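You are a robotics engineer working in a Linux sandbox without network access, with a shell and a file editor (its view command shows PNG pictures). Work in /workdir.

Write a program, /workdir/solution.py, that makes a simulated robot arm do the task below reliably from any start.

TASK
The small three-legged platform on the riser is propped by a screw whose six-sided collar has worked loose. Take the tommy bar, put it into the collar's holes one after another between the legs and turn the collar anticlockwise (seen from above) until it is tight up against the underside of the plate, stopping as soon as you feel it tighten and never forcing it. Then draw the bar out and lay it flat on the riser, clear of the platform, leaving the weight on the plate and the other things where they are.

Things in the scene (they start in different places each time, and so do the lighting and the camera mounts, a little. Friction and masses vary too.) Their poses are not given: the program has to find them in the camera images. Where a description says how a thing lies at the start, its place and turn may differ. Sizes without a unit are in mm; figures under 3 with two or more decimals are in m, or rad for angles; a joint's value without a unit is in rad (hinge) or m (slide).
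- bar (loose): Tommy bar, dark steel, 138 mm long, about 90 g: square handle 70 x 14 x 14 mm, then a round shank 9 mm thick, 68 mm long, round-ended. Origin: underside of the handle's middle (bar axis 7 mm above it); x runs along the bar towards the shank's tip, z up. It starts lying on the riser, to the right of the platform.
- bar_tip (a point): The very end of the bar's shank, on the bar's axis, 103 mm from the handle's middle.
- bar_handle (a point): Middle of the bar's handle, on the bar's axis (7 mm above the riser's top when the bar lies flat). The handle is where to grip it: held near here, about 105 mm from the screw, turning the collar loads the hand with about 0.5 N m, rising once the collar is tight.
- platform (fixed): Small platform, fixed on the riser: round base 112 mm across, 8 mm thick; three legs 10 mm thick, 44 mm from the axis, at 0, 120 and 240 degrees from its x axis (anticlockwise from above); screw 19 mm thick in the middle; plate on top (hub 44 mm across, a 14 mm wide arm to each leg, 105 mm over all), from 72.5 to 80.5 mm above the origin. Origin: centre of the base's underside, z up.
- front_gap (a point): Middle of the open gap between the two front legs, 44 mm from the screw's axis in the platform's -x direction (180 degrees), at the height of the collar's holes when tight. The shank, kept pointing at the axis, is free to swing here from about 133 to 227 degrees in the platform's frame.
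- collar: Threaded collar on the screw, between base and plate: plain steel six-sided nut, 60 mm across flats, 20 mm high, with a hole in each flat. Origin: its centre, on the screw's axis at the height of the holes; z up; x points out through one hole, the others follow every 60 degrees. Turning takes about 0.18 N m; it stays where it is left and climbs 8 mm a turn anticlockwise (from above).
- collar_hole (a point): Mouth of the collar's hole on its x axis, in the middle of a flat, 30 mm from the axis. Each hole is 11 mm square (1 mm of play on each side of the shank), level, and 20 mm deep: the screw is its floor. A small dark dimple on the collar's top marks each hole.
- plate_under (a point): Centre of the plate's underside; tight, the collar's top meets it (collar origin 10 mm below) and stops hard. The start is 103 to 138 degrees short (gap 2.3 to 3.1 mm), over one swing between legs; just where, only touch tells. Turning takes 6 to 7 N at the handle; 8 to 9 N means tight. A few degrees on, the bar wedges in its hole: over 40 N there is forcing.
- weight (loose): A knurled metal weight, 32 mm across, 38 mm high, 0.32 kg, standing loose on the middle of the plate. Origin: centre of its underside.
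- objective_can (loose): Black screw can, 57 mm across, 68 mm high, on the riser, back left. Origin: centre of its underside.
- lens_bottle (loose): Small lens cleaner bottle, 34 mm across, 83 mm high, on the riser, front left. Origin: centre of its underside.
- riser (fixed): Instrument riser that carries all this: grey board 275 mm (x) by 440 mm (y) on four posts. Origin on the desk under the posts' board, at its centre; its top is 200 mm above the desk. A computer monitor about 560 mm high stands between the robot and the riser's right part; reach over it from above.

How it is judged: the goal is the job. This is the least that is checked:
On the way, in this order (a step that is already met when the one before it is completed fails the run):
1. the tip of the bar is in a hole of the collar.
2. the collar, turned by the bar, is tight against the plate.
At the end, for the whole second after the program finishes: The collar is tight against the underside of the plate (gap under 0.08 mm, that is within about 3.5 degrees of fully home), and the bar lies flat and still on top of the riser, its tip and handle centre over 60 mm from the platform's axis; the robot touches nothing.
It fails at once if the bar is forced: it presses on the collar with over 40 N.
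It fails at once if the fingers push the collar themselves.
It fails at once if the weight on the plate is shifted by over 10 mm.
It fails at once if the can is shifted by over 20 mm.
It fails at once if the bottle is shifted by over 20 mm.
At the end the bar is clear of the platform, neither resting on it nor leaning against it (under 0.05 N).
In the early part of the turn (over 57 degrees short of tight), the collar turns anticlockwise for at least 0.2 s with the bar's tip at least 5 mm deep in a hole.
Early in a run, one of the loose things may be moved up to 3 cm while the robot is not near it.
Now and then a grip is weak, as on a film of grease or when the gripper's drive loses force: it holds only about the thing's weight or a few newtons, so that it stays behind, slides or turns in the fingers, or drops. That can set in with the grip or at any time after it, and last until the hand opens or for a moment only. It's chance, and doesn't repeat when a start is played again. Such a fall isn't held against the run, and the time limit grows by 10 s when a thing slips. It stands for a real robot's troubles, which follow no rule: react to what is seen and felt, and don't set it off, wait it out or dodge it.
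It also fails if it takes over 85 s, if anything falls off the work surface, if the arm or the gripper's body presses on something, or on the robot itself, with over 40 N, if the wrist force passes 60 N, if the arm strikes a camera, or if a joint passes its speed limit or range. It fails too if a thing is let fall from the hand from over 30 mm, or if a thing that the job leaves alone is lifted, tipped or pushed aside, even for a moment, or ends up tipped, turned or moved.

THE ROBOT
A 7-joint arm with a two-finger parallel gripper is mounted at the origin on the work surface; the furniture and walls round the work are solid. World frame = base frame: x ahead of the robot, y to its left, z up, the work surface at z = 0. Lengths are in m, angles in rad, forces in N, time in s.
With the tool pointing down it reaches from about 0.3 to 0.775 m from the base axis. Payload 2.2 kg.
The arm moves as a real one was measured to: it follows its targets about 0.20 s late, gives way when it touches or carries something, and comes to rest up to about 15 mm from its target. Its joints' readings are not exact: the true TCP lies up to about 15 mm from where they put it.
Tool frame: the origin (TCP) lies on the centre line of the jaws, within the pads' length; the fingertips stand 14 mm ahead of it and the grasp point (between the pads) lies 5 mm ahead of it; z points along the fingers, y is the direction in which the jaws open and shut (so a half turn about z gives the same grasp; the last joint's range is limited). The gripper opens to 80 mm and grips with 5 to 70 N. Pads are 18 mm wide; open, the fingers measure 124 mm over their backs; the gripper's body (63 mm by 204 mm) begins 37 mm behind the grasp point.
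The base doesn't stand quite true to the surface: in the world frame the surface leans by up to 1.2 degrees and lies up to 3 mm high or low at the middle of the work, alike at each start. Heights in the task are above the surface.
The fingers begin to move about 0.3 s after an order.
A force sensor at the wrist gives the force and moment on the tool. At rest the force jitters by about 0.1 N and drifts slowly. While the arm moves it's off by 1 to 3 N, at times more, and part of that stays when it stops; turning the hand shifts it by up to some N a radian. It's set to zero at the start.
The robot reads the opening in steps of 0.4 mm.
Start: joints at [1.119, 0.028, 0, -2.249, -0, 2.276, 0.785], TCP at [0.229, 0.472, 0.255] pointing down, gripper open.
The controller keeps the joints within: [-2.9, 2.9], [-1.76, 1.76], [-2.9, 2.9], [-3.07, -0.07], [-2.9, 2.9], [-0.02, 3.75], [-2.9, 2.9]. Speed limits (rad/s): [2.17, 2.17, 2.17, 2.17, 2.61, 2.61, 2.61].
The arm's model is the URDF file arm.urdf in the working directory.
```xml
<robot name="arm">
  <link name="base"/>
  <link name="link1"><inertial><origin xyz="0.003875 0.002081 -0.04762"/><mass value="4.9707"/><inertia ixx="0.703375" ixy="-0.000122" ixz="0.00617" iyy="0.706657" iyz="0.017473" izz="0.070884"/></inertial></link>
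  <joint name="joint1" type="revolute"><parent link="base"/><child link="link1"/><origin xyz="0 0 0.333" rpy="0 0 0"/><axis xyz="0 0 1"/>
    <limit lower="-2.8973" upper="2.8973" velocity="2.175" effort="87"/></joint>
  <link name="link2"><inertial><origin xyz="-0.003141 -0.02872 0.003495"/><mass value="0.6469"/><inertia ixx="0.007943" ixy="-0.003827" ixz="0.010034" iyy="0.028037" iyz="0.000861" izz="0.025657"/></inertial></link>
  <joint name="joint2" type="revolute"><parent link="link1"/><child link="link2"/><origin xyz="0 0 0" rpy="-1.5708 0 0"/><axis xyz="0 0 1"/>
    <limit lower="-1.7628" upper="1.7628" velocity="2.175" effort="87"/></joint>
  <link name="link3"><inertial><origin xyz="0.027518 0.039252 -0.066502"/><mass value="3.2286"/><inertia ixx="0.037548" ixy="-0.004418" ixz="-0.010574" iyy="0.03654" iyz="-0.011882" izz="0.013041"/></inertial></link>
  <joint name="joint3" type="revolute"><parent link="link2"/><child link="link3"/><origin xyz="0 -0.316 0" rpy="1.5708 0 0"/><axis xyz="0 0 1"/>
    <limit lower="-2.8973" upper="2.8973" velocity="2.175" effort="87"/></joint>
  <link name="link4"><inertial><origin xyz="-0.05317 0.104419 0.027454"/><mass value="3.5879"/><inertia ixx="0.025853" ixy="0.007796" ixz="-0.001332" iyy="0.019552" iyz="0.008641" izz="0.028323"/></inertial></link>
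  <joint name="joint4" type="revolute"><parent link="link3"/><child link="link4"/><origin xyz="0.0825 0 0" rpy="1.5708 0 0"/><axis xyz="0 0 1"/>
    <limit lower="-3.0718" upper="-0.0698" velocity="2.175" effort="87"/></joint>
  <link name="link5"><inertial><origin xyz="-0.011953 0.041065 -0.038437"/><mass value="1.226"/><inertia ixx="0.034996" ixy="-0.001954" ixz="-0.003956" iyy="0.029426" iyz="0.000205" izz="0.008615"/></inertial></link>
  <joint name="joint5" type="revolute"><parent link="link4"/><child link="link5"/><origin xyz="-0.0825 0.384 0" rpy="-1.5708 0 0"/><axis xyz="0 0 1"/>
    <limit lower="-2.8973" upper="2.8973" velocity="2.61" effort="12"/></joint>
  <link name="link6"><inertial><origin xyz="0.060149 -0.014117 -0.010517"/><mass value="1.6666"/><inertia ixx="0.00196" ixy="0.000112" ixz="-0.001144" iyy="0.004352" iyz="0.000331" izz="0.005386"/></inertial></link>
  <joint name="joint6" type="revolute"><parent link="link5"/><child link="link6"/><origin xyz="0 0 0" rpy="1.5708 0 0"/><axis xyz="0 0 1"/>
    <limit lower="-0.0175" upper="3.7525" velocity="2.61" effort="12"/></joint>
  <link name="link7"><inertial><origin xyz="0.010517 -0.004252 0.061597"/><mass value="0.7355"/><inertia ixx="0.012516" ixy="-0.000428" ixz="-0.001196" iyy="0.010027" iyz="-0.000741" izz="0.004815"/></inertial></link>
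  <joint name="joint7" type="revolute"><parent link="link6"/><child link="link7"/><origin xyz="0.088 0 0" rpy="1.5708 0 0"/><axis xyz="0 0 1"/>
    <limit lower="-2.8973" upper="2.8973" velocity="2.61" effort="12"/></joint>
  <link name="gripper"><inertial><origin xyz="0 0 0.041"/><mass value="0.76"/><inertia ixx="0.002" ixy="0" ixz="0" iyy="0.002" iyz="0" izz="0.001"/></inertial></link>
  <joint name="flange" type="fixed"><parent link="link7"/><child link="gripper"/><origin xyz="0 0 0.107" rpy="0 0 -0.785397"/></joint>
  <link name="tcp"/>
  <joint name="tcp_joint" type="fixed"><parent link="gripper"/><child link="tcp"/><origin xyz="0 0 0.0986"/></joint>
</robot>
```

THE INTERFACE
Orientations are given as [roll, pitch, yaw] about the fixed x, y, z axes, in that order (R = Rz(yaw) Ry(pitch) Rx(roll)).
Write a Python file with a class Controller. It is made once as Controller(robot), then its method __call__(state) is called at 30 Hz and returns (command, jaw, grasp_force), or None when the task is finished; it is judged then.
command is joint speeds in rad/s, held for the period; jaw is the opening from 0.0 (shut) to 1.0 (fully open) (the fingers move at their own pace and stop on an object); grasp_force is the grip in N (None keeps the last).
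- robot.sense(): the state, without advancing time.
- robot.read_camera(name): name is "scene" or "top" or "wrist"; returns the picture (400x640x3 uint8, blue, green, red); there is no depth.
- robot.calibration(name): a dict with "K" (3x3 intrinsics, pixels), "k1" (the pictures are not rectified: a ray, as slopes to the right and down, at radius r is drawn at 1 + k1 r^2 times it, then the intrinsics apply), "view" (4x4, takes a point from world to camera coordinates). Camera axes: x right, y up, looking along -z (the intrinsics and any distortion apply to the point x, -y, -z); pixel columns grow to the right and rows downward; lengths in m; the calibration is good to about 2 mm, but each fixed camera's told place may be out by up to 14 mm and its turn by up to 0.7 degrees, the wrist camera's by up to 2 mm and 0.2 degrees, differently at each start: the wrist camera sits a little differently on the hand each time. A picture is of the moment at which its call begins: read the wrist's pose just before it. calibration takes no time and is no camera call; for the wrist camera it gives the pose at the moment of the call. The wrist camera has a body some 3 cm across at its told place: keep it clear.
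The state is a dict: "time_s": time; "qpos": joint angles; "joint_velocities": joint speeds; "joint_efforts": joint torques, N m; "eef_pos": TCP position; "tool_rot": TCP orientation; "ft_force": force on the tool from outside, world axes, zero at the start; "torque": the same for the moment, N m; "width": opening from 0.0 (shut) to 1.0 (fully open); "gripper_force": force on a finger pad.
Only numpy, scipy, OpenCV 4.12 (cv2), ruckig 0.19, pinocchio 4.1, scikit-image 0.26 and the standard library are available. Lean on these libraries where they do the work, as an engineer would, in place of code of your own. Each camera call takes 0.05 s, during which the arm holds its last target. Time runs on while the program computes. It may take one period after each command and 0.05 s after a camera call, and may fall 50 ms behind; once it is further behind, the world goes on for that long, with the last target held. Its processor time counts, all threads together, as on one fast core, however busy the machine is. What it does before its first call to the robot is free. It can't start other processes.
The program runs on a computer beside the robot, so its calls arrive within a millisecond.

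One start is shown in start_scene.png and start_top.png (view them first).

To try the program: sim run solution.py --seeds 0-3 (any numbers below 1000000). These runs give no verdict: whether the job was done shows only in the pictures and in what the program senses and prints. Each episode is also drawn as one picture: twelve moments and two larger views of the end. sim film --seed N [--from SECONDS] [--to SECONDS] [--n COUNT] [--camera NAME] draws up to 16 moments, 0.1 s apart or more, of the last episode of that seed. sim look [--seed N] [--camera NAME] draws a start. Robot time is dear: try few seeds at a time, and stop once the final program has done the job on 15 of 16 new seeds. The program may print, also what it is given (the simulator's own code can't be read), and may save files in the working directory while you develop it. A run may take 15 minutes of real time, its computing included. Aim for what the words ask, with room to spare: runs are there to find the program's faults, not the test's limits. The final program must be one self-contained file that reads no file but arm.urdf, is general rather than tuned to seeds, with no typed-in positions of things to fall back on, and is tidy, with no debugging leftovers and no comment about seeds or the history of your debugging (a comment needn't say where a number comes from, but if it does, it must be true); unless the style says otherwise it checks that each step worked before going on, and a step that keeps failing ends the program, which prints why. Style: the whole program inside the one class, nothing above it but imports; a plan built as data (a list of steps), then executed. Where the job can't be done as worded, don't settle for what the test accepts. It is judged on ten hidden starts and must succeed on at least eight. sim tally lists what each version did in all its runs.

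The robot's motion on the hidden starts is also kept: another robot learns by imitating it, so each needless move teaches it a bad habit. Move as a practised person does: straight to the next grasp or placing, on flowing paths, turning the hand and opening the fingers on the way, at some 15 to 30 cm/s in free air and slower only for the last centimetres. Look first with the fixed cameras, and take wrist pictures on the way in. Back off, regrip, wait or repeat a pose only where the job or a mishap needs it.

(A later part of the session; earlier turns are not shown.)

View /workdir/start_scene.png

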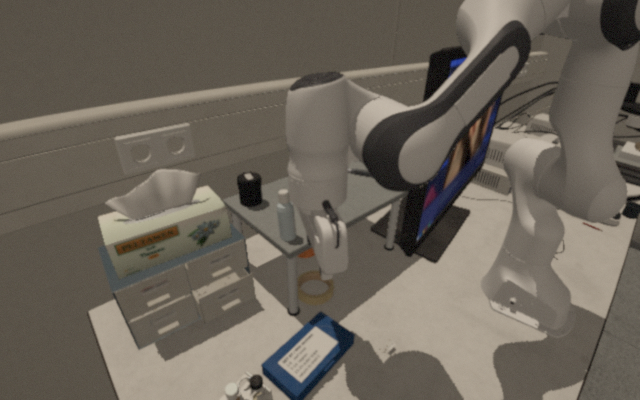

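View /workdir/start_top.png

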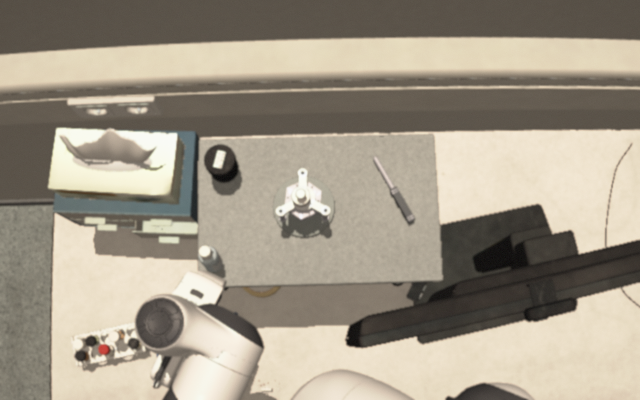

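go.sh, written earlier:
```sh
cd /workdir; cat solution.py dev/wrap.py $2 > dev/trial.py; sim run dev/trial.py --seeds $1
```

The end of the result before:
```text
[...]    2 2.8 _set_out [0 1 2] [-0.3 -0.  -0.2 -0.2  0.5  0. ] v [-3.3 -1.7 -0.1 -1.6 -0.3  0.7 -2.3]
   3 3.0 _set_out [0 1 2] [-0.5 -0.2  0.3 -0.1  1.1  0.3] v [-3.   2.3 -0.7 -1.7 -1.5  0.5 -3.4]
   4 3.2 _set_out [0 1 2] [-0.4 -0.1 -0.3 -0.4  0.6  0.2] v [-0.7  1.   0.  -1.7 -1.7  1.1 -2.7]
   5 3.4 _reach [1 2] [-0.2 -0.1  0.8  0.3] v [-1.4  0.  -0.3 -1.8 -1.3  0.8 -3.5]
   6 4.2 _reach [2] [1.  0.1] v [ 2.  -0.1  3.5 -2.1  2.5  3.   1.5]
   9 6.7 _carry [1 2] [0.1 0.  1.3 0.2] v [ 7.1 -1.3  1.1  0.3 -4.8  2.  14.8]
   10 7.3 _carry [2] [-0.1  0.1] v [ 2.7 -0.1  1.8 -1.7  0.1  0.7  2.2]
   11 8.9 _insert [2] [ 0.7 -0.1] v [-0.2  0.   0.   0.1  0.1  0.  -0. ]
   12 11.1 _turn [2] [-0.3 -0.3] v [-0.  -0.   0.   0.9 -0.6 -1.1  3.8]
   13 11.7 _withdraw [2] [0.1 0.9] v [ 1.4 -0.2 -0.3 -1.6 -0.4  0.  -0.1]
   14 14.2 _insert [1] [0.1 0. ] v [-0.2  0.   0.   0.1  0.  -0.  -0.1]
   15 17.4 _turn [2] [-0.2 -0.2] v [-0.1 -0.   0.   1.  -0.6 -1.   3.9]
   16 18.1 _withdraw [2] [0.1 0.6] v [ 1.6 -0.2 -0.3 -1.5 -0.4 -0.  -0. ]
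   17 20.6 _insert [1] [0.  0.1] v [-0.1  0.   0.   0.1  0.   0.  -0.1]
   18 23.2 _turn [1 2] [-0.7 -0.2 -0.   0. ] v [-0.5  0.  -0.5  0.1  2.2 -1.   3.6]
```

```bash
cd /workdir && python - <<'E'
from dev.ed import Ed
e=Ed('dev/a22.py')
e.rep("[.003*('j' in mode)]*len(obs)];m0=np.r_[c.prior,np.zeros(9+len(obs))]","[.003*('j' in mode)]*len(obs),np.array([.01,.01,5,5,.02])*('k' in mode)];m0=np.r_[c.prior,np.zeros(14+len(obs))]")
e.rep("o.append(c._project(p['v']._replace(","K=p['v'].K.copy();K[0,0]*=1+cal[-5];K[1,1]*=1+cal[-4];K[:2,2]+=cal[-3:-1]\n                o.append(c._project(p['v']._replace(K=K,k1=p['v'].k1+cal[-1],")
e.save()
E
python -m dev.a22 k,kr,kb,krj 6 4 5; python -m dev.a16 6 "[1,3,5,9,10,11,12,18]"
```

```text
run 6 k 85.9 [ 0.3 -1.1 -1.5  0.   4.8 -0.2  0.3 -5.   9.9  1.5 -2.5 -1.2  0.7 -1.7  0.1] 1.9 t [   -9.5     4.9     0.4 -2513.9  -846.5    -2.5] grey 104.0
run 6 kr 66.6 [ 0.3  0.3 -1.3  0.8  6.3  1.9  0.8 -5.9 10.4  1.6 -1.9 -1.5  0.5 -1.8  0.2] 2.2 t [   -7.6    10.1     6.1     6.   -850.4 -1258.1    -2.2] grey 104.0
run 6 kb 71.2 [ 0.4  1.2 -0.7 -0.1  4.3  0.9  0.4 -6.6  7.9  1.4 -2.5 -0.8  1.8 -2.6  0.1] 1.2 t [   -8.1    -0.4    -0.4     0.2     0.     -0.4    -0.3    -0.5     3.8    -0.7 -2342.5  -366.9    -1.3] grey 104.0
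run 6 krj 35.2 [ 0.3 -1.   2.6  1.6  2.5  3.4  1.5  0.2  6.7  1.5 -2.1 -0.8  4.4  0.2  0.4] 0.6 t [   -6.1    11.2    -1.2    -3.1    -3.2    -1.8    -2.     -0.6    -0.7    -3.8     4.5     0.4     1.2     5.8     0.3     0.7     4.5     0.1    -1.4    -0.7    -1.2 -1521.4 -1557.2    -1.5] grey 104.0
run 4 k 23.8 [-0.5 -1.5 -1.6 -0.4  0.3  0.7 -0.5  2.2 -0.1 -0.1 -0.4  0.1  1.5  0.9 -0.1] 1.1 t [  -3.9   -3.9   -0.7  298.8 -466.4    0.7] grey 109.0
run 4 kr 22.1 [-0.4 -0.4 -2.7 -1.2 -0.1  1.  -0.5  2.8 -1.9 -0.1 -0.3  0.2  0.8  1.4 -0.1] 1.7 t [  -2.9    5.1   -1.5    2.2  677.9 -469.2   -0.3] grey 109.0
run 4 kb 16.2 [-0.5 -2.  -1.3 -0.2  0.7  2.5 -0.4  0.7  0.8  0.2 -0.3  0.1  2.8  0.9 -0.1] 1.3 t [  -4.1    0.     0.3   -0.     0.2   -0.3    0.2   -0.3   -5.3    0.3  224.4 -948.6    0.7] grey 109.0
run 4 krj 14.8 [-0.5  0.5 -0.5 -0.9  1.7 -0.3 -0.4  0.2 -1.8 -0.  -0.4 -0.6 -0.   0.8 -0.1] 0.9 t [  -2.7    0.6    1.    -0.8   -1.1   -0.3    0.5   -1.8   -2.7   -0.7   -0.3    2.1    1.5    0.1    2.2    0.5   -0.4   -2.     0.1  186.3 -355.3    0.9] grey 109.0
run 5 k 23.0 [ 0.4  0.3 -3.9 -1.4  0.4  1.1 -1.  -0.1  0.2 -1.2 -0.9  1.1 -0.5  0.9 -0.2] 3.2 t [    0.4    -2.1    -3.6   491.8 -1140.3     0.1] grey 119.0
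run 5 kr 22.7 [ 0.4  0.2 -3.6 -1.4  0.3  0.8 -1.  -0.4 -0.3 -1.3 -0.9  1.2 -0.3  0.9 -0.2] 3.0 t [    0.2    -1.4    -2.7    -4.3   345.8 -1131.1    -0. ] grey 119.0
run 5 kb 14.2 [ 0.3 -1.1 -0.8  0.9  3.2 -0.3 -1.   0.2 -0.4 -1.  -1.   0.4 -1.4  0.  -0.2] 2.1 t [    0.1    -0.2     0.1     0.7    -0.2     0.1    -0.2    -1.4    -2.5    -2.3  -150.1 -1437.     -1.5] grey 119.0
run 5 krj 11.8 [ 0.4  0.8 -0.9 -1.6 -0.2  1.8 -1.1  0.7 -0.3 -1.3 -0.7  0.2 -1.1  0.1 -0.3] 2.2 t [   0.     1.7   -1.8   -1.3    0.5   -0.3   -0.1    3.4   -0.3    0.1    0.2   -0.4   -0.1   -0.1   -0.8   -0.7  531.5 -827.9    0.5] grey 119.0
```

View /workdir/dev/w.png

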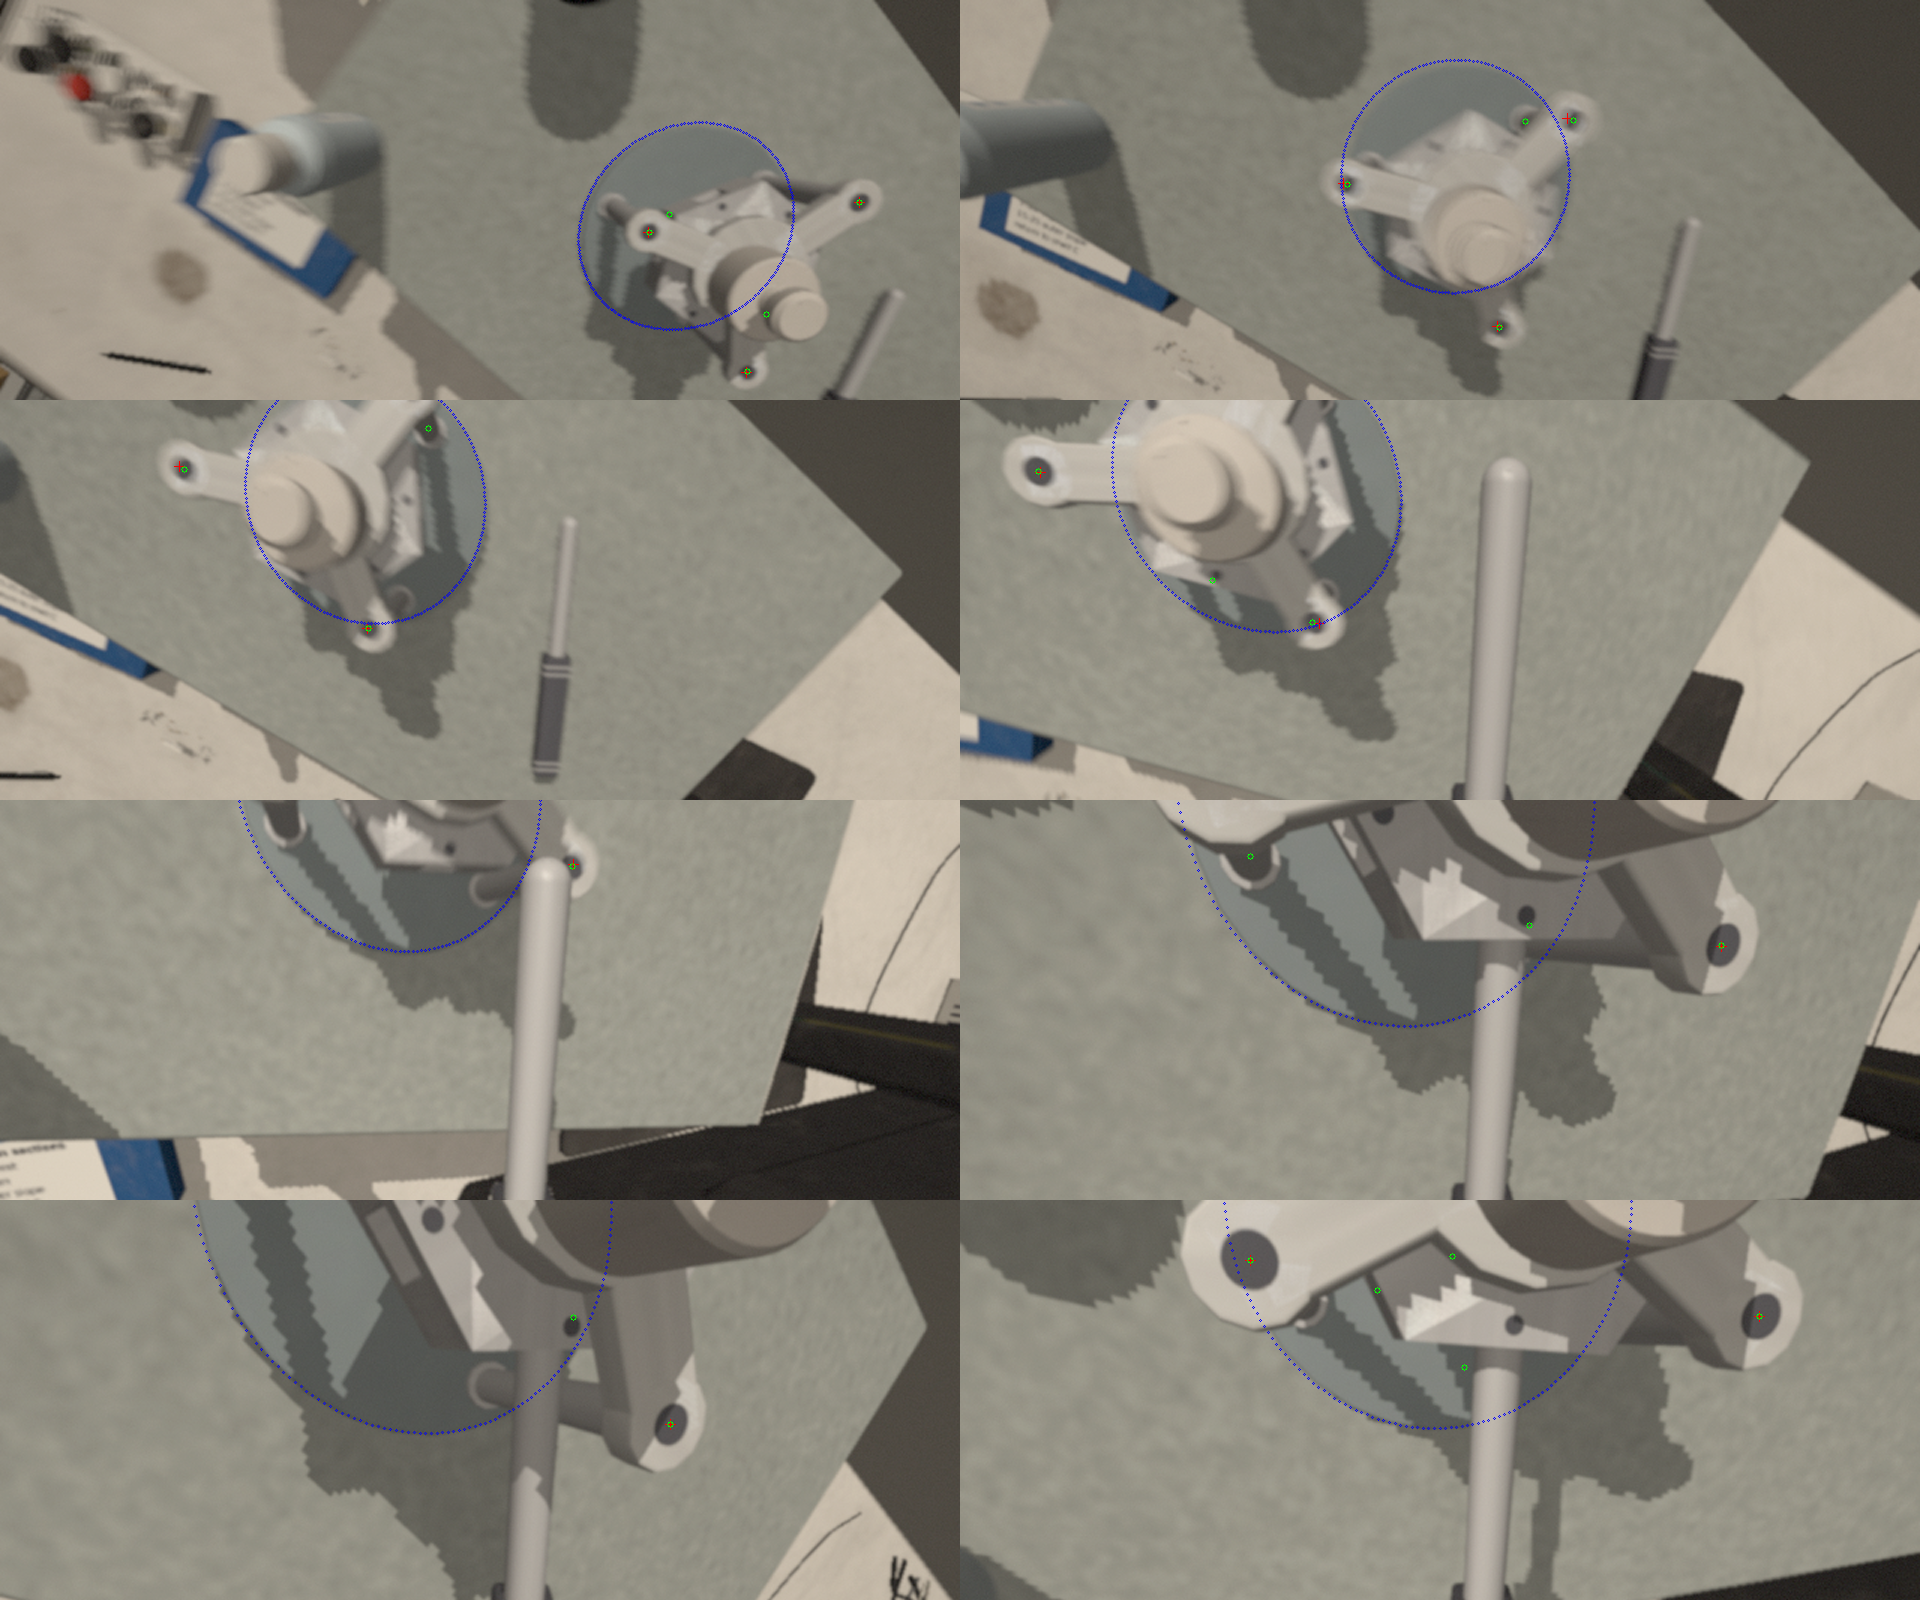

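```bash
cd /workdir && cat > dev/e3.py <<'E'
from dev.ed import Ed
e=Ed()
e.between("    # The calibration: joint","    def __init__",'''    # The calibration: joint offsets, the riser's lean, the wrist camera's misplacement, the platform's place and
    # turn, and the time by which a blurred picture trails the joint readings.
    OFFSETS, LEAN, MOUNT, PLATFORM, YAW, AGE = slice(0, 7), slice(7, 9), slice(9, 15), slice(15, 18), 18, 19
    ARM_ERRORS = np.array([0, 0.002, 0.007, -0.007, 0.029, -0.0125, 0.0085, 0.0126, -0.0136])  # first guess
    SPREAD = np.repeat([0.003, 0.003, 0.0012, 0.002, 0.012, 0.004, 0.04, 0.006], [7, 2, 3, 3, 2, 1, 1, 1])

''')
e.rep('''    def _wrist_from_work(self, q, cal):
''','''    def _wrist_from_work(self, cal):
        q = self.state["qpos"] - cal[self.AGE] * self.state["joint_velocities"]
''')
e.between("        self.seen_at = self.state","    def _fit",'''        return self._picture("wrist", self._wrist_from_work(self.cal))

''')
e.rep('''        """The calibration that best explains the sightings, and the last one's timing error, in standard deviations.

        Each picture may be a little early or late, and screw heads that fit badly count for little.
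''','''        """The calibration that best explains the sightings, in spreads from the prior, and the last one's own age.

        Each picture may be a little older or younger than the rest, and screw heads that fit badly count for little.
''')
e.rep("        return x[:len(self.cal)], x[-1]","        return x[:len(self.cal)], (x[self.AGE] + self.JITTER * x[-1]) * self.SPREAD[self.AGE] + self.prior[self.AGE]")
e.between("            moved = view._replace(from_work=self._wrist_from_work(self.seen_at, cal))","    def _hole_height",'''            moved = view._replace(from_work=self._wrist_from_work(cal))
            return (self._project(moved, self._leg_heads(cal)[legs]) - pixels).ravel()

        x = (self.cal - self.prior) / self.SPREAD
        for _ in range(2):
            jacobian = approx_fprime(x, misfit, 1e-4)
            blur = np.abs(jacobian[:, self.AGE]).max() * self.cal[self.AGE] / self.SPREAD[self.AGE]
            noise = np.hypot(0.25, 0.15 * blur)
            sighting = self.Sighting(jacobian / noise, (jacobian @ x - misfit(x)) / noise)
            x, age = self._fit([*self.sightings, sighting])
        self.sightings.append(sighting)
        self.cal = self.prior + self.SPREAD * x
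        return view._replace(from_work=self._wrist_from_work(np.r_[self.cal[:self.AGE], age]))

''')
e.rep('''        matrix = np.c_[np.vstack([s.jacobian for s in sightings]), block_diag(*(s.drift[:, None] for s in sightings))]
''','''        jitter = 0.3
        own_ages = block_diag(*(jitter * s.jacobian[:, [self.AGE]] for s in sightings))
        matrix = np.c_[np.vstack([s.jacobian for s in sightings]), own_ages]
''')
e.rep("self.JITTER","jitter")
e.rep('"jacobian wanted drift"','"jacobian wanted"')
e.rep("self.top_axis, found[1]]","self.top_axis, found[1], 0.004]")
e.rep('''        if len(self.sightings) < 2:
            raise self.Impasse("the wrist camera has not found the platform")
''','''        if len(self.sightings) < 2 or self._holes() is None:
            raise self.Mishap("the wrist camera has not made out the platform and the collar")
''')
e.rep('''    def _let_go(self):''','''    def _hover(self):
        """Looks at the platform with the hand at rest."""
        self._move(1.0, elbow=1.0)
        for place in ([-0.04, -0.03, 0], [-0.03, 0.01, 0]):
            yield from self._until(self._move(1.2, aim=self._raised(self.axis + place, self.CARRY_HEIGHT + 0.02)) + 0.2)
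            yield from self._watch_platform()
        if len(self.sightings) < 2 or self._holes() is None:
            raise self.Mishap("the wrist camera has not made out the platform and the collar")

    def _let_go(self):''')
e.rep('''            "missed": [''','''            "unseen": [self._hover, self._approach, *job],
            "missed": [''')
e.rep('''        if step == self._grip:
''','''        if step in (self._set_out, self._hover):
            return "unseen"
        if step == self._grip:
''')
e.rep('''        if not self._see_bar((yield from self._look())):
            raise self.Mishap("the bar is not where it was seen")
        grasp, self.opening = self._choose_grasp()
        if np.linalg.norm(grasp["aim"] - self.goal["aim"]) > 0.01:
''','''        if not self._see_bar((yield from self._look())):
            self._brake()
            yield from self._until(self.now + 0.4)
            if not self._see_bar((yield from self._look())):
                raise self.Mishap("the bar is not where it was seen")
        grasp, self.opening = self._choose_grasp()
        if np.linalg.norm(grasp["aim"] - self.goal["aim"]) > 0.01:
''')
e.between("    def _next_hole(self):","    def _felt",'''    def _next_hole(self, near=None):
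        """The heading of the hole that leaves the longest swing, or of the one near a heading if that will serve."""
        first = self.first_heading - np.radians(1)
        if near is not None:
            first = np.clip(near - self.HOLE_STEP / 2, first - np.radians(2), first + np.radians(2))
        return first + (self._holes() - first) % self.HOLE_STEP

    def _aim_anew(self, height=None):
        """Steers the tip to the hole as it is known now; returns the time at which that is done."""
        heading = self._next_hole(self.goal["heading"])
        duration = 0.55 + abs(heading - self.goal["heading"])
        return self._move(duration, **self._at_hole(heading, self.TIP_OUT, height), **self._latest())

    def _carry(self):
        """Lifts the bar and brings its tip before a hole."""
        self._move(1.0, aim=self._raised(self.goal["aim"]))
        end = self._transfer(0.45, **self._at_hole(self._next_hole(), 0.02, self.CARRY_HEIGHT), **self._latest())
        for time in (self.now + 0.4, end - 0.55):
            yield from self._until(time)
            yield from self._check_hold()
        self._aim_anew(self.CARRY_HEIGHT)
        end = self._move(1.25, aim=self.axis + [0, 0, self._hole_height()])
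        yield from self._until(end - 0.75)
        yield from self._check_hold()
        yield from self._until(max(self._aim_anew(), end) - 0.15)

''')
e.rep('''        self.dimples = []
        yield from self._check_hold()
        self._see_hole(np.radians(8))
        if self._depth''','''        yield from self._check_hold()
        if self._depth''')
e.rep('''        self.dimples = []
        yield from self._check_hold()
        self._see_hole(np.radians(8))
        if stopped''','''        yield from self._check_hold()
        if stopped''')
e.rep('''        self.dimples = []
        shift = self._shift_in_hand((yield from self._watch_platform()))
        self._see_hole(np.radians(20))
''','''        shift = self._shift_in_hand((yield from self._watch_platform(np.radians(20))))
''')
e.between("    def _see_dimples","    def _holes",'''    def _find_dimples(self, view):
        """The bearings of the dimples on the collar's top."""
        top = self.axis + [0, 0, self._hole_height() + 0.0103]
        spots, _ = self._spots(view, top, 0.033, 0.0003, 0.0025, 0.2)
        arms = (spots - top) @ [1, 1j, 0]
        return np.angle(arms[np.abs(np.abs(arms) - self.DIMPLE_RADIUS) < 0.001])

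''')
e.between("    def _watch_platform","    # ------------------------------------------------------------------ motion",'''    def _note_hole(self, heading):
        """Takes note that the hole in use now has this heading."""
        self.turned += heading - self.hole
        self.hole, self.dimples = heading, [heading]

    def _watch_platform(self, within=np.radians(11)):
        """A wrist picture that refines the calibration and the holes' bearings, the one in use by at most within."""
        view = yield from self._look()
        view = self._calibrate(view) or view
        if len(self.sightings) > 1:
            dimples = self._find_dimples(view)
            if self.hole is None:
                self.dimples += list(dimples)
            else:
                offs = self._wrap(dimples - self.hole, self.HOLE_STEP)
                self._note_hole(self.hole + min(offs[np.abs(offs) < within], key=abs, default=0.0))
        return view

''')
i=e.s.rindex("    def _note_hole");j=e.s.index("    def _mouth");e.s=e.s[:i]+e.s[j:]
e.save()
e=Ed('dev/wrap.py')
e.between("    def _see_hole","    def _see_bar",'''    def _find_dimples(s,v):
        r=Base._find_dimples(s,v);ref=s.hole if s.hole is not None else s._holes() or 0
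        s.notes.append('%.1f:%s%.0f'%(s.now,'' if s.hole is None else '*',np.degrees(s._wrap(ref,np.pi/3)))+str(np.degrees(s._wrap(r-ref,np.pi/3)).round(1).tolist()).replace(' ',''));return r
''');e.rep(".25*np.abs(g.jac","np.abs(g.jac");e.save()
e=Ed('dev/a11.py');e.rep("    for p in W: p['v']=","    for p in W: c.state=p['st'];p['v']=");e.rep("c._wrist_from_work(p['st']['qpos'],c.cal))\n    return","c._wrist_from_work(c.cal))\n    return");e.save()
e=Ed('dev/fake.py');e.rep("    def _see_bar","    def _find_dimples(s,v): return np.array([col[0]])\n    def _see_bar");e.save()
E
python -m dev.e3; cat > dev/a21.py <<'E'
# replay old runs' pictures through the estimator
from dev.show import *
from solution import Controller
np.set_printoptions(precision=1,suppress=True,linewidth=200)
for n in map(int,sys.argv[1:]):
    log,pics,wm=load(n);c=Controller(None);c.wrist_mount=pin.SE3(wm[0] if isinstance(wm,tuple) else wm);c0=log[0]['cal'];c.top_axis=c0[15:18].copy();c.cal=c.prior=np.r_[c.ARM_ERRORS,np.zeros(6),c0[15:19],.004];out=[];H=[];D=[]
    for p in [p for p in pics if p['name']=='wrist'][:19]:
        if p['step'] in('_pick_up','_check_end','_reach','_grip'): continue
        c.state=p['st'];a=c.cal;v=c.View(cv2.cvtColor(p['im'],6).astype(np.float32),p['c']['K'],p['c']['k1'],c._wrist_from_work(c.cal))
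        r=c._calibrate(v)
        if r: g=c.sightings[-1];out.append('%.1f:%d/%.1f'%(c.now,len(g.wanted)//2,np.abs(g.jacobian@((a-c.prior)/c.SPREAD)-g.wanted).max()))
        if not H: D.append(np.degrees(c._find_dimples(r or v))%60)
        if p['step']=='_insert' and not H: H=[p['st'],a]
    c.state=H[0];rel=lambda cal:(c._wrist_from_work(cal)).act(cal[15:18]+[0,0,.06])
    print(n,*out);print('   ',1e3*(c.cal-c.prior),'error at first insertion',1e3*(rel(H[1])-rel(c.cal)));print('   ',*D)
E
python -m dev.a21 1 2 3 4 5 6; python -m dev.fake 0
```

```text
1 2.6:3/62.9 2.8:3/1.7 3.0:3/1.8 3.2:3/2.1 6.8:2/5.5 7.4:1/0.8 9.1:2/0.8 11.9:1/7.7 12.5:1/0.3 15.0:1/0.8 18.4:1/0.0 19.0:1/0.6 21.5:1/0.7 23.6:1/2.0 24.2:1/0.5
    [-0.2  0.1 -0.5  0.6 -0.4  0.9  1.  -0.6  0.   0.4 -2.   0.1 -1.6  0.7  0.5 -9.3  0.5  1.4  8.1 -4.3] error at first insertion [-0. -0.  0.]
    [45.8 45.5] [45.9 46.3] [45.6 45.7 45.7] [45.5 46.  45.7] [] [45.8 45.6] [45.7] [45.7]
2 2.6:3/88.5 2.8:3/1.4 3.0:3/0.9 3.2:3/1.4 7.3:3/7.3 7.9:1/3.9 9.6:1/1.7 12.9:1/4.6 13.6:1/1.8 16.0:1/1.1 19.8:1/0.6 20.5:1/0.5
    [ -0.2   0.1   0.7   1.3   0.1   0.3  -0.3   0.9   0.    0.9  -1.5  -0.6   1.4  -0.3  -0.1 -13.1  -2.7   1.5   4.2  -0.3] error at first insertion [ 0.   0.1 -0.2]
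    [28.6 28.3 28.1 28.1] [28.6 28.1 28.4] [28.3 28.2 28.1 28.9 28.9] [28.2 28.2 28.7 29.7] [] [28.3 28.4 28.8 27.9 29.9] [28.3] [28.2]
3 2.6:3/42.7 2.8:3/1.5 3.0:3/1.4 3.2:3/1.4 6.7:2/7.2 11.2:1/5.0 14.3:1/17.8 17.6:1/0.2 20.7:1/0.6 24.6:1/1.7
    [ 0.2  0.5  0.3  0.1 -0.1  1.  -0.5 -0.1 -1.5 -1.5 -1.   0.  -0.6 -0.8 -0.2 -0.8 -9.   1.5  7.8 -3. ] error at first insertion [-0.4 -0.  -0. ]
    [59.  57.1] [58.9 57.6] [58.5 58.2] [58.8 58.3 58.5] [] [58.6 58.3] [] [58.5]
4 2.4:3/39.0 2.6:2/2.4 2.8:2/3.7 3.0:2/1.7 7.1:2/5.7 7.6:1/2.2 9.3:1/2.7 12.7:1/3.7 13.4:1/3.1 15.8:1/0.5 19.1:1/0.8 19.8:1/2.0 22.2:1/1.7 24.2:2/2.8
    [-0.3  0.8 -1.2 -1.2  0.9  0.6 -0.1  0.9  0.1 -0.1 -0.5 -0.4  0.5 -0.3 -0.1 -2.3  6.   1.1  3.  -1. ] error at first insertion [0.1 0.  0.1]
    [48.3 49.4 49.3 48.4] [49.3 48.2 49.1 48.4] [48.9 47.8 48.3 48.3] [48.3 48.8 48.5 48.7 49.1 50.7] [] [48.7 48.9 48.6] [48.4] [48.5 47.3 48.4 23.6]
5 2.5:3/41.7 2.7:3/1.2 3.0:3/3.8 3.2:3/1.0 7.0:2/7.6 11.5:1/4.5 14.6:1/17.6 18.1:1/0.1 21.2:1/0.3 25.1:1/1.0
    [ 0.2  0.8  0.4 -0.2 -0.1  0.9 -0.8 -0.5 -1.1 -1.4 -0.9  0.  -0.8 -0.5 -0.3 -0.8 -9.1  1.4  7.9 -3.1] error at first insertion [-0.4 -0.  -0. ]
    [58.9 56.9] [58.8 57.3] [58.5 58.2] [58.4 58.8 58.2] [] [58.5 58.3] [] [58.5]
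6 2.3:3/91.8 2.5:3/1.7 2.8:3/7.6 3.0:3/2.2 3.2:3/3.4 6.7:2/4.0 7.3:1/7.9 8.9:1/2.4 11.1:1/9.6 11.7:1/1.2 14.2:1/0.5 17.4:1/0.5 18.1:1/0.2 20.6:1/0.2 23.2:2/4.2
    [ 0.2 -0.4  2.9  0.   2.1 -0.5  0.5 -2.6  4.5  0.8 -1.7 -2.2 -0.2 -1.2  0.2 14.4  0.1  0.7  5.2  4.6] error at first insertion [ 0.2 -0.   0. ]
    [3.7] [6.7 5.5 7.7] [] [] [6.7 6.5 7.8] [] [6.6 7.6 8.3] [6.7] [6.8]
Done: the collar is tight after 139 degrees and the bar is laid down.
0.4188790204786391 -0.7091913008656604 0.5474457605702568 (array([-0.0553, -0.1724,  0.007 ]), np.float64(0.2617993877991496))
```

```bash
cd /workdir && cat > dev/hA.py <<'E'
EV=[('_reach',1.0),('_turn',1.4),('_change_hole',.6)]
def hook2(s,st,c):
    if not hasattr(s,'ev'): s.ev=list(EV);s.weak=False;s.closed=False
    if s.ev and not s.weak and s.step==s.ev[0][0] and st['time_s']-s.t0>s.ev[0][1]: print('   >>> weak',s.ev.pop(0),round(st['time_s'],1));s.weak=True;s.closed=False
    if s.weak and c[1]==0: s.closed=True
    if s.weak and s.closed and c[1]>.2: s.weak=False
    return (c[0],c[1],5.) if s.weak else c
E
sh dev/go.sh 14 dev/hA.py && python -m dev.show 7
```

```text
seed 14: ran (20.75 s)
  peaks (forces smoothed over 0.04 s; joint_speed as a share of its limit): {'wrist_N': 7.73, 'joint_speed': 0.74}
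  printed:
       see_bar 3.4 True [  -4.2 -211.9    7. ] 31.4 room 116
       see_bar 4.2 True [  -4.  -212.5    6.8] 31.1 room 117
       >>> weak ('_reach', 1.0) 4.4
    grip: the fingers do not grip the handle firmly; recovering.
       >>> weak ('_turn', 1.4) 12.8
    turn: the fingers have lost their hold on the handle; recovering.
    grip: the handle is not between the fingers; recovering.
       see_bar 17.6 False [  -4.  -212.5    6.8] 31.1 room 117
       see_bar 19.4 False [  -4.  -212.5    6.8] 31.1 room 117
    search: the bar is not to be found on the riser; giving up.
    0.0_survey(0) 0.1_set_out(0) 3.4_reach(0) 5.2_grip(0) 6.5_let_go(0) 7.0_grip(0) 7.5_carry(0) 10.3_insert(0) 11.4_turn(-0) 12.9_hang_up(18) 14.2_let_go(12) 14.6_reach_hanging(12) 15.4_grip(12) 16.1_let_go(12) 16.7_search(12) 19.4_search(12)
    shifts 8.0:0.00,0.18 9.2:0.00,0.14 9.7:0.01,0.13 11.4:0.01,0.03 12.9:2.33,2.00 13.7:2.46,0.63
    collar 2.5:0[-17.8,-18.1,-17.7,-17.7,-19.7] 2.8:-18[-0.1,0.3,0.3,-1.7] 3.0:-18[0.2,-0.1,0.5,1.5,-0.2] 3.2:-18[0.2,-0.3,-0.2,0.4,0.4,0.4] 8.0:-18[] 9.2:-18[-0.0,0.1,0.3,0.3] 9.7:-18[0.2] 11.4:*-18[0.1,-0.0,0.1] 12.9:*1[-6.4] 13.7:*-6[]
    hold [87.9 -0.3 10.8 -0.4  0. ] cal [  0.5   1.2  -2.    0.8   1.   -0.6  -0.1   0.4  -0.9   0.3  -1.8  -0.2  -1.9  -0.2  -0.    0.7 -14.4   1.6  -6.1  -3.7] [451.  323.8 201.6]
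    innov 2.3:3/61.4 2.5:3/9.1 2.8:3/5.2 3.0:3/1.5 3.2:3/1.3 9.2:2/2.3 9.7:1/1.0 11.4:1/4.3 12.9:2/5.2 13.7:1/0.6
    swing [  0.  -30.8  53.2] loose {'can': array([ 80., 100.]), 'bottle': array([-88., 126.])} monitor [217.7 191. ] [  9.  -99.6]
    saved 7
seed 14 drawn, picture: /workdir/pics/film_10_14.png
1 run
```

View /workdir/dev/w.png

View /workdir/dev/t.png

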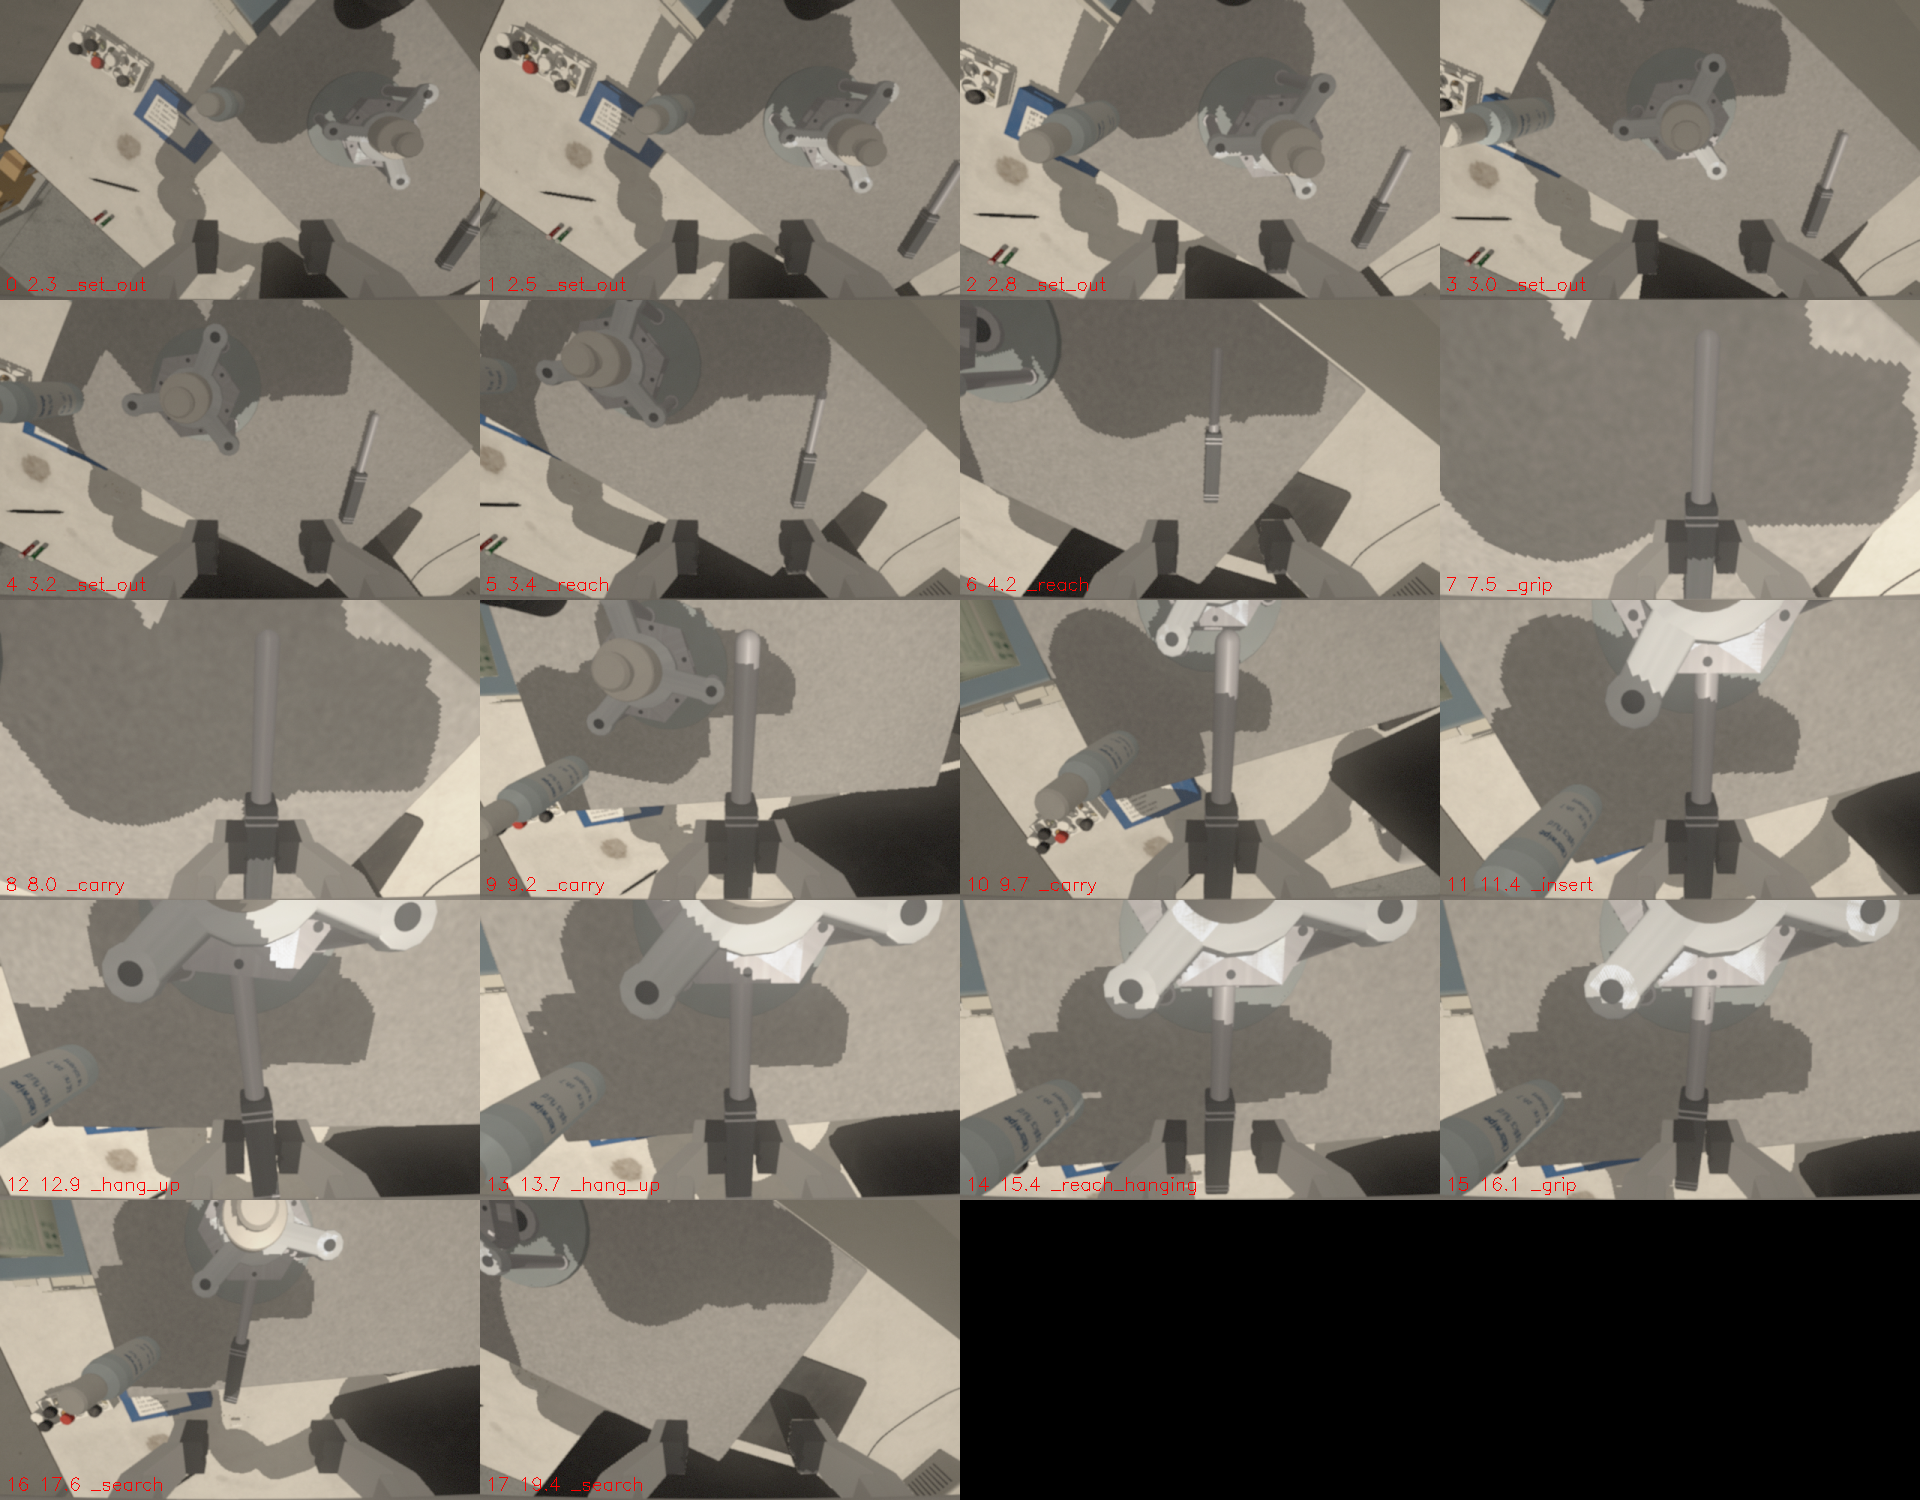

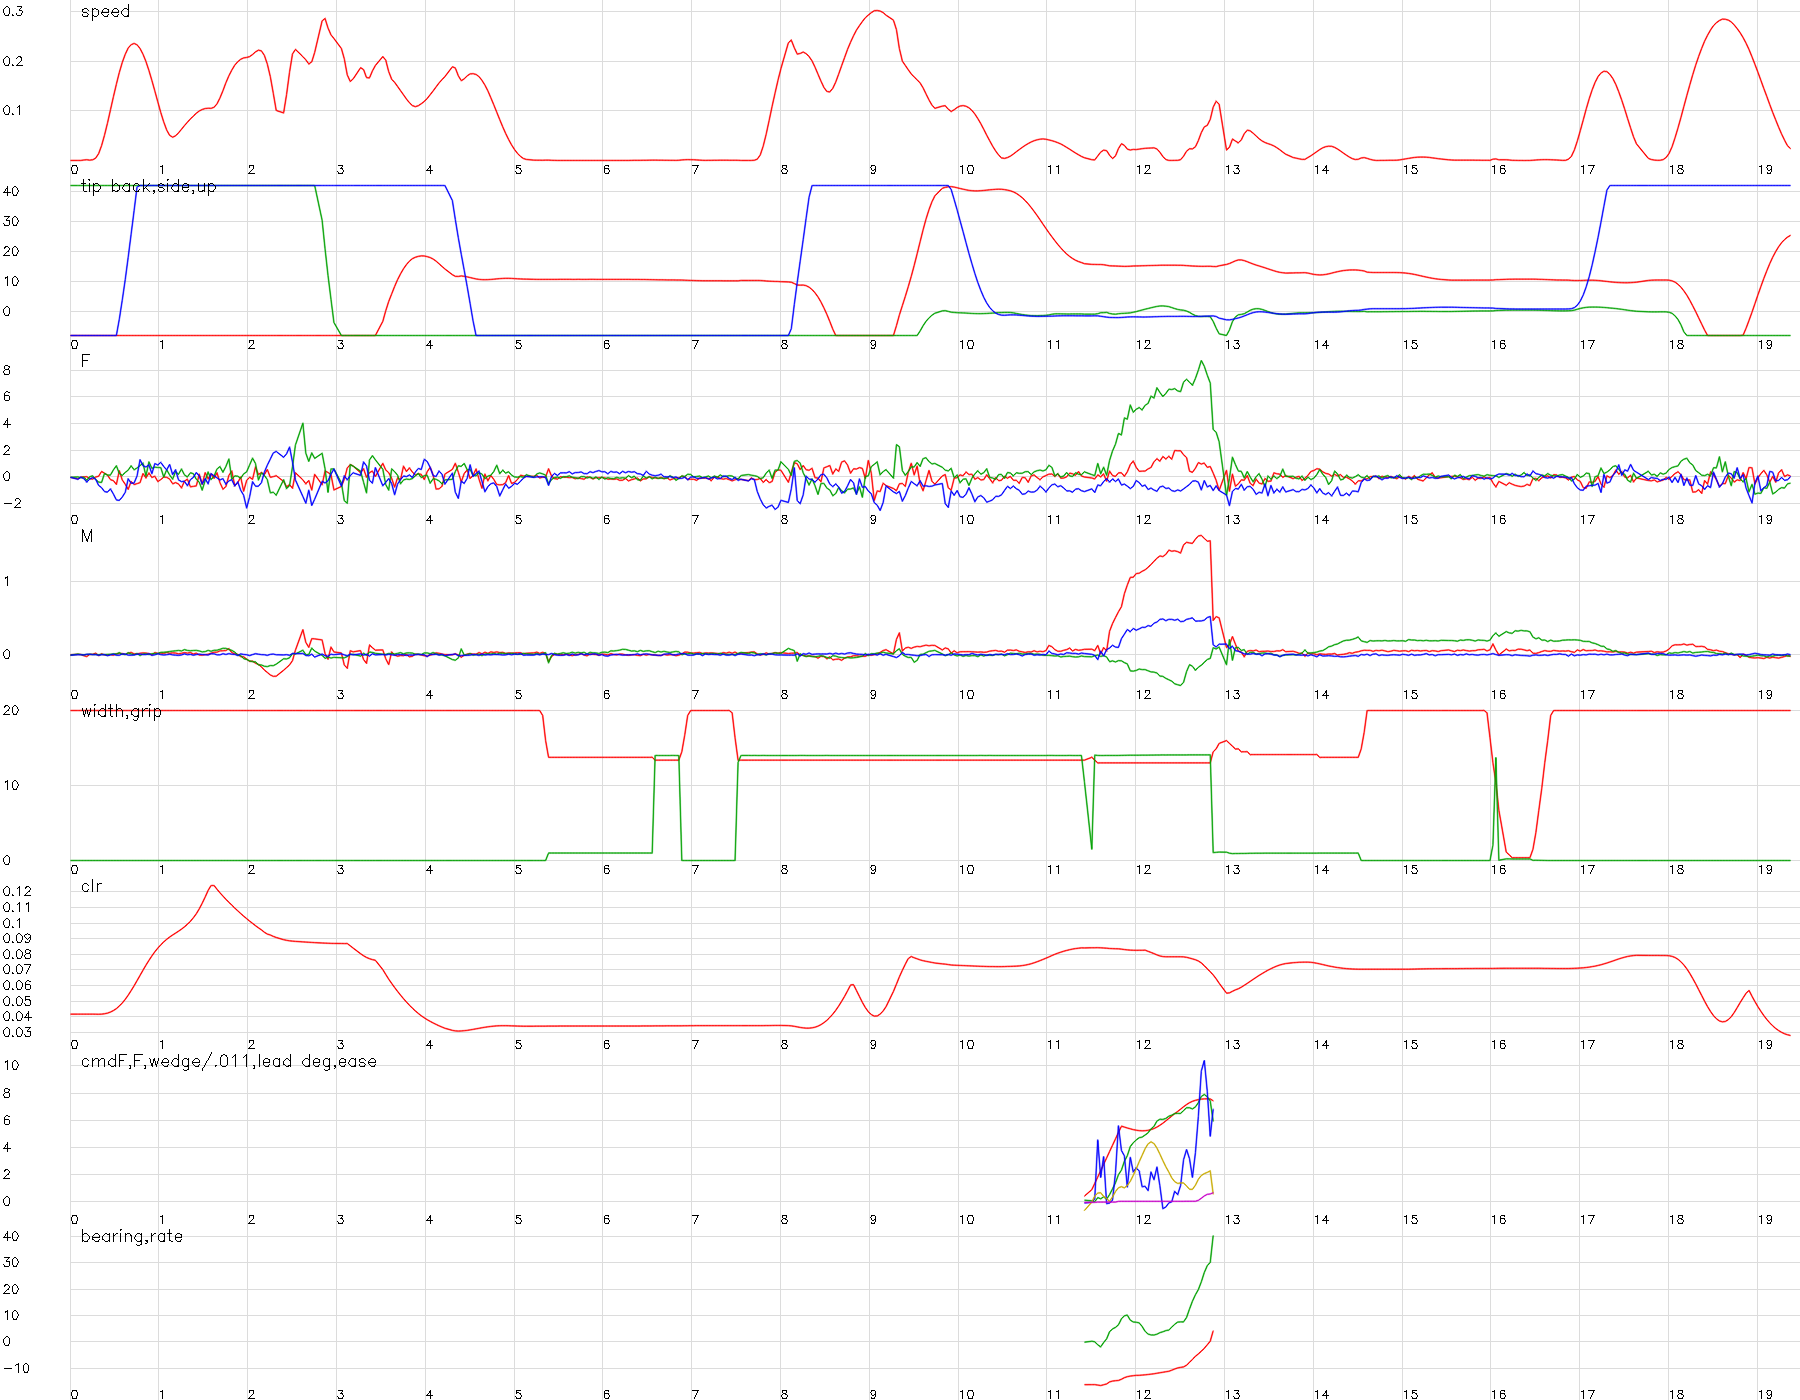

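```bash
cd /workdir && cat > dev/a23.py <<'E'
from dev.a11 import *
from scipy.optimize import least_squares
np.set_printoptions(precision=2,suppress=True,linewidth=200)
c,W,log=mk(7)
for l in log:
    if 11.25<l['st']['time_s']<11.65: print(round(l['st']['time_s'],3),l['st']['gripper_force'],l['st']['width']*80)
hole=np.radians(-5.6);mouth=c.axis+[0,0,.0602-.001]-.03*c._ahead(hole)
def fr(x):
    R=pin.rpy.rpyToMatrix(0,-x[1],hole+x[2]);return pin.SE3(R,mouth+R[:,0]*x[0])
for i in (13,14,15,16):
    v=W[i]['v'];f=fr([.019,.19,0]);S=[c._find_stripes(v,f,e,.02,.012) for e in(1,-1)];print(i,[None if s is None else s*1e3 for s in S])
    if any(s is None for s in S): continue
    P=np.array([[e*.028-.103,0,.007] for e in(1,-1)]);px=c._project(v,(P+S)@f.rotation.T+f.translation)
    r=least_squares(lambda x:(c._project(v,P@fr(x).rotation.T+fr(x).translation)-px).ravel(),[.019,.19,0]);print('  depth',r.x[0]*1e3,np.degrees(r.x[1:]),r.fun,px.ravel(),np.sqrt(np.diag(np.linalg.inv(r.jac.T@r.jac)))*[1e3,57,57]*.3)
E
python -m dev.a23
```

```text
11.283 69.99996185302734 13.380372670807454
11.317 69.9999725818634 13.380372670807454
11.35 69.99996185302734 13.380372670807454
11.383 70.00003337860107 13.380372670807454
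11.417 52.44897186756134 13.380372670807454
11.5 7.561608776450157 13.752049689440993
11.533 70.22880792617798 13.380372670807454
11.567 70.00153183937073 13.008695652173913
11.6 69.99996542930603 13.008695652173913
11.633 69.99975442886353 13.008695652173913
13 [array([-8.58, -2.14,  0.  ]), None]
14 [array([0.52, 0.78, 0.  ]), array([7.82, 0.29, 0.  ])]
  depth 16.71406313681245 [14.52  0.13] [ 1.33  0.08 -0.86 -0.05] [345.85 288.02 342.31 383.89] [0.21 0.11 0.06]
15 [array([1.34, 4.31, 0.  ]), None]
16 [array([0.1 , 9.63, 0.  ]), None]
```

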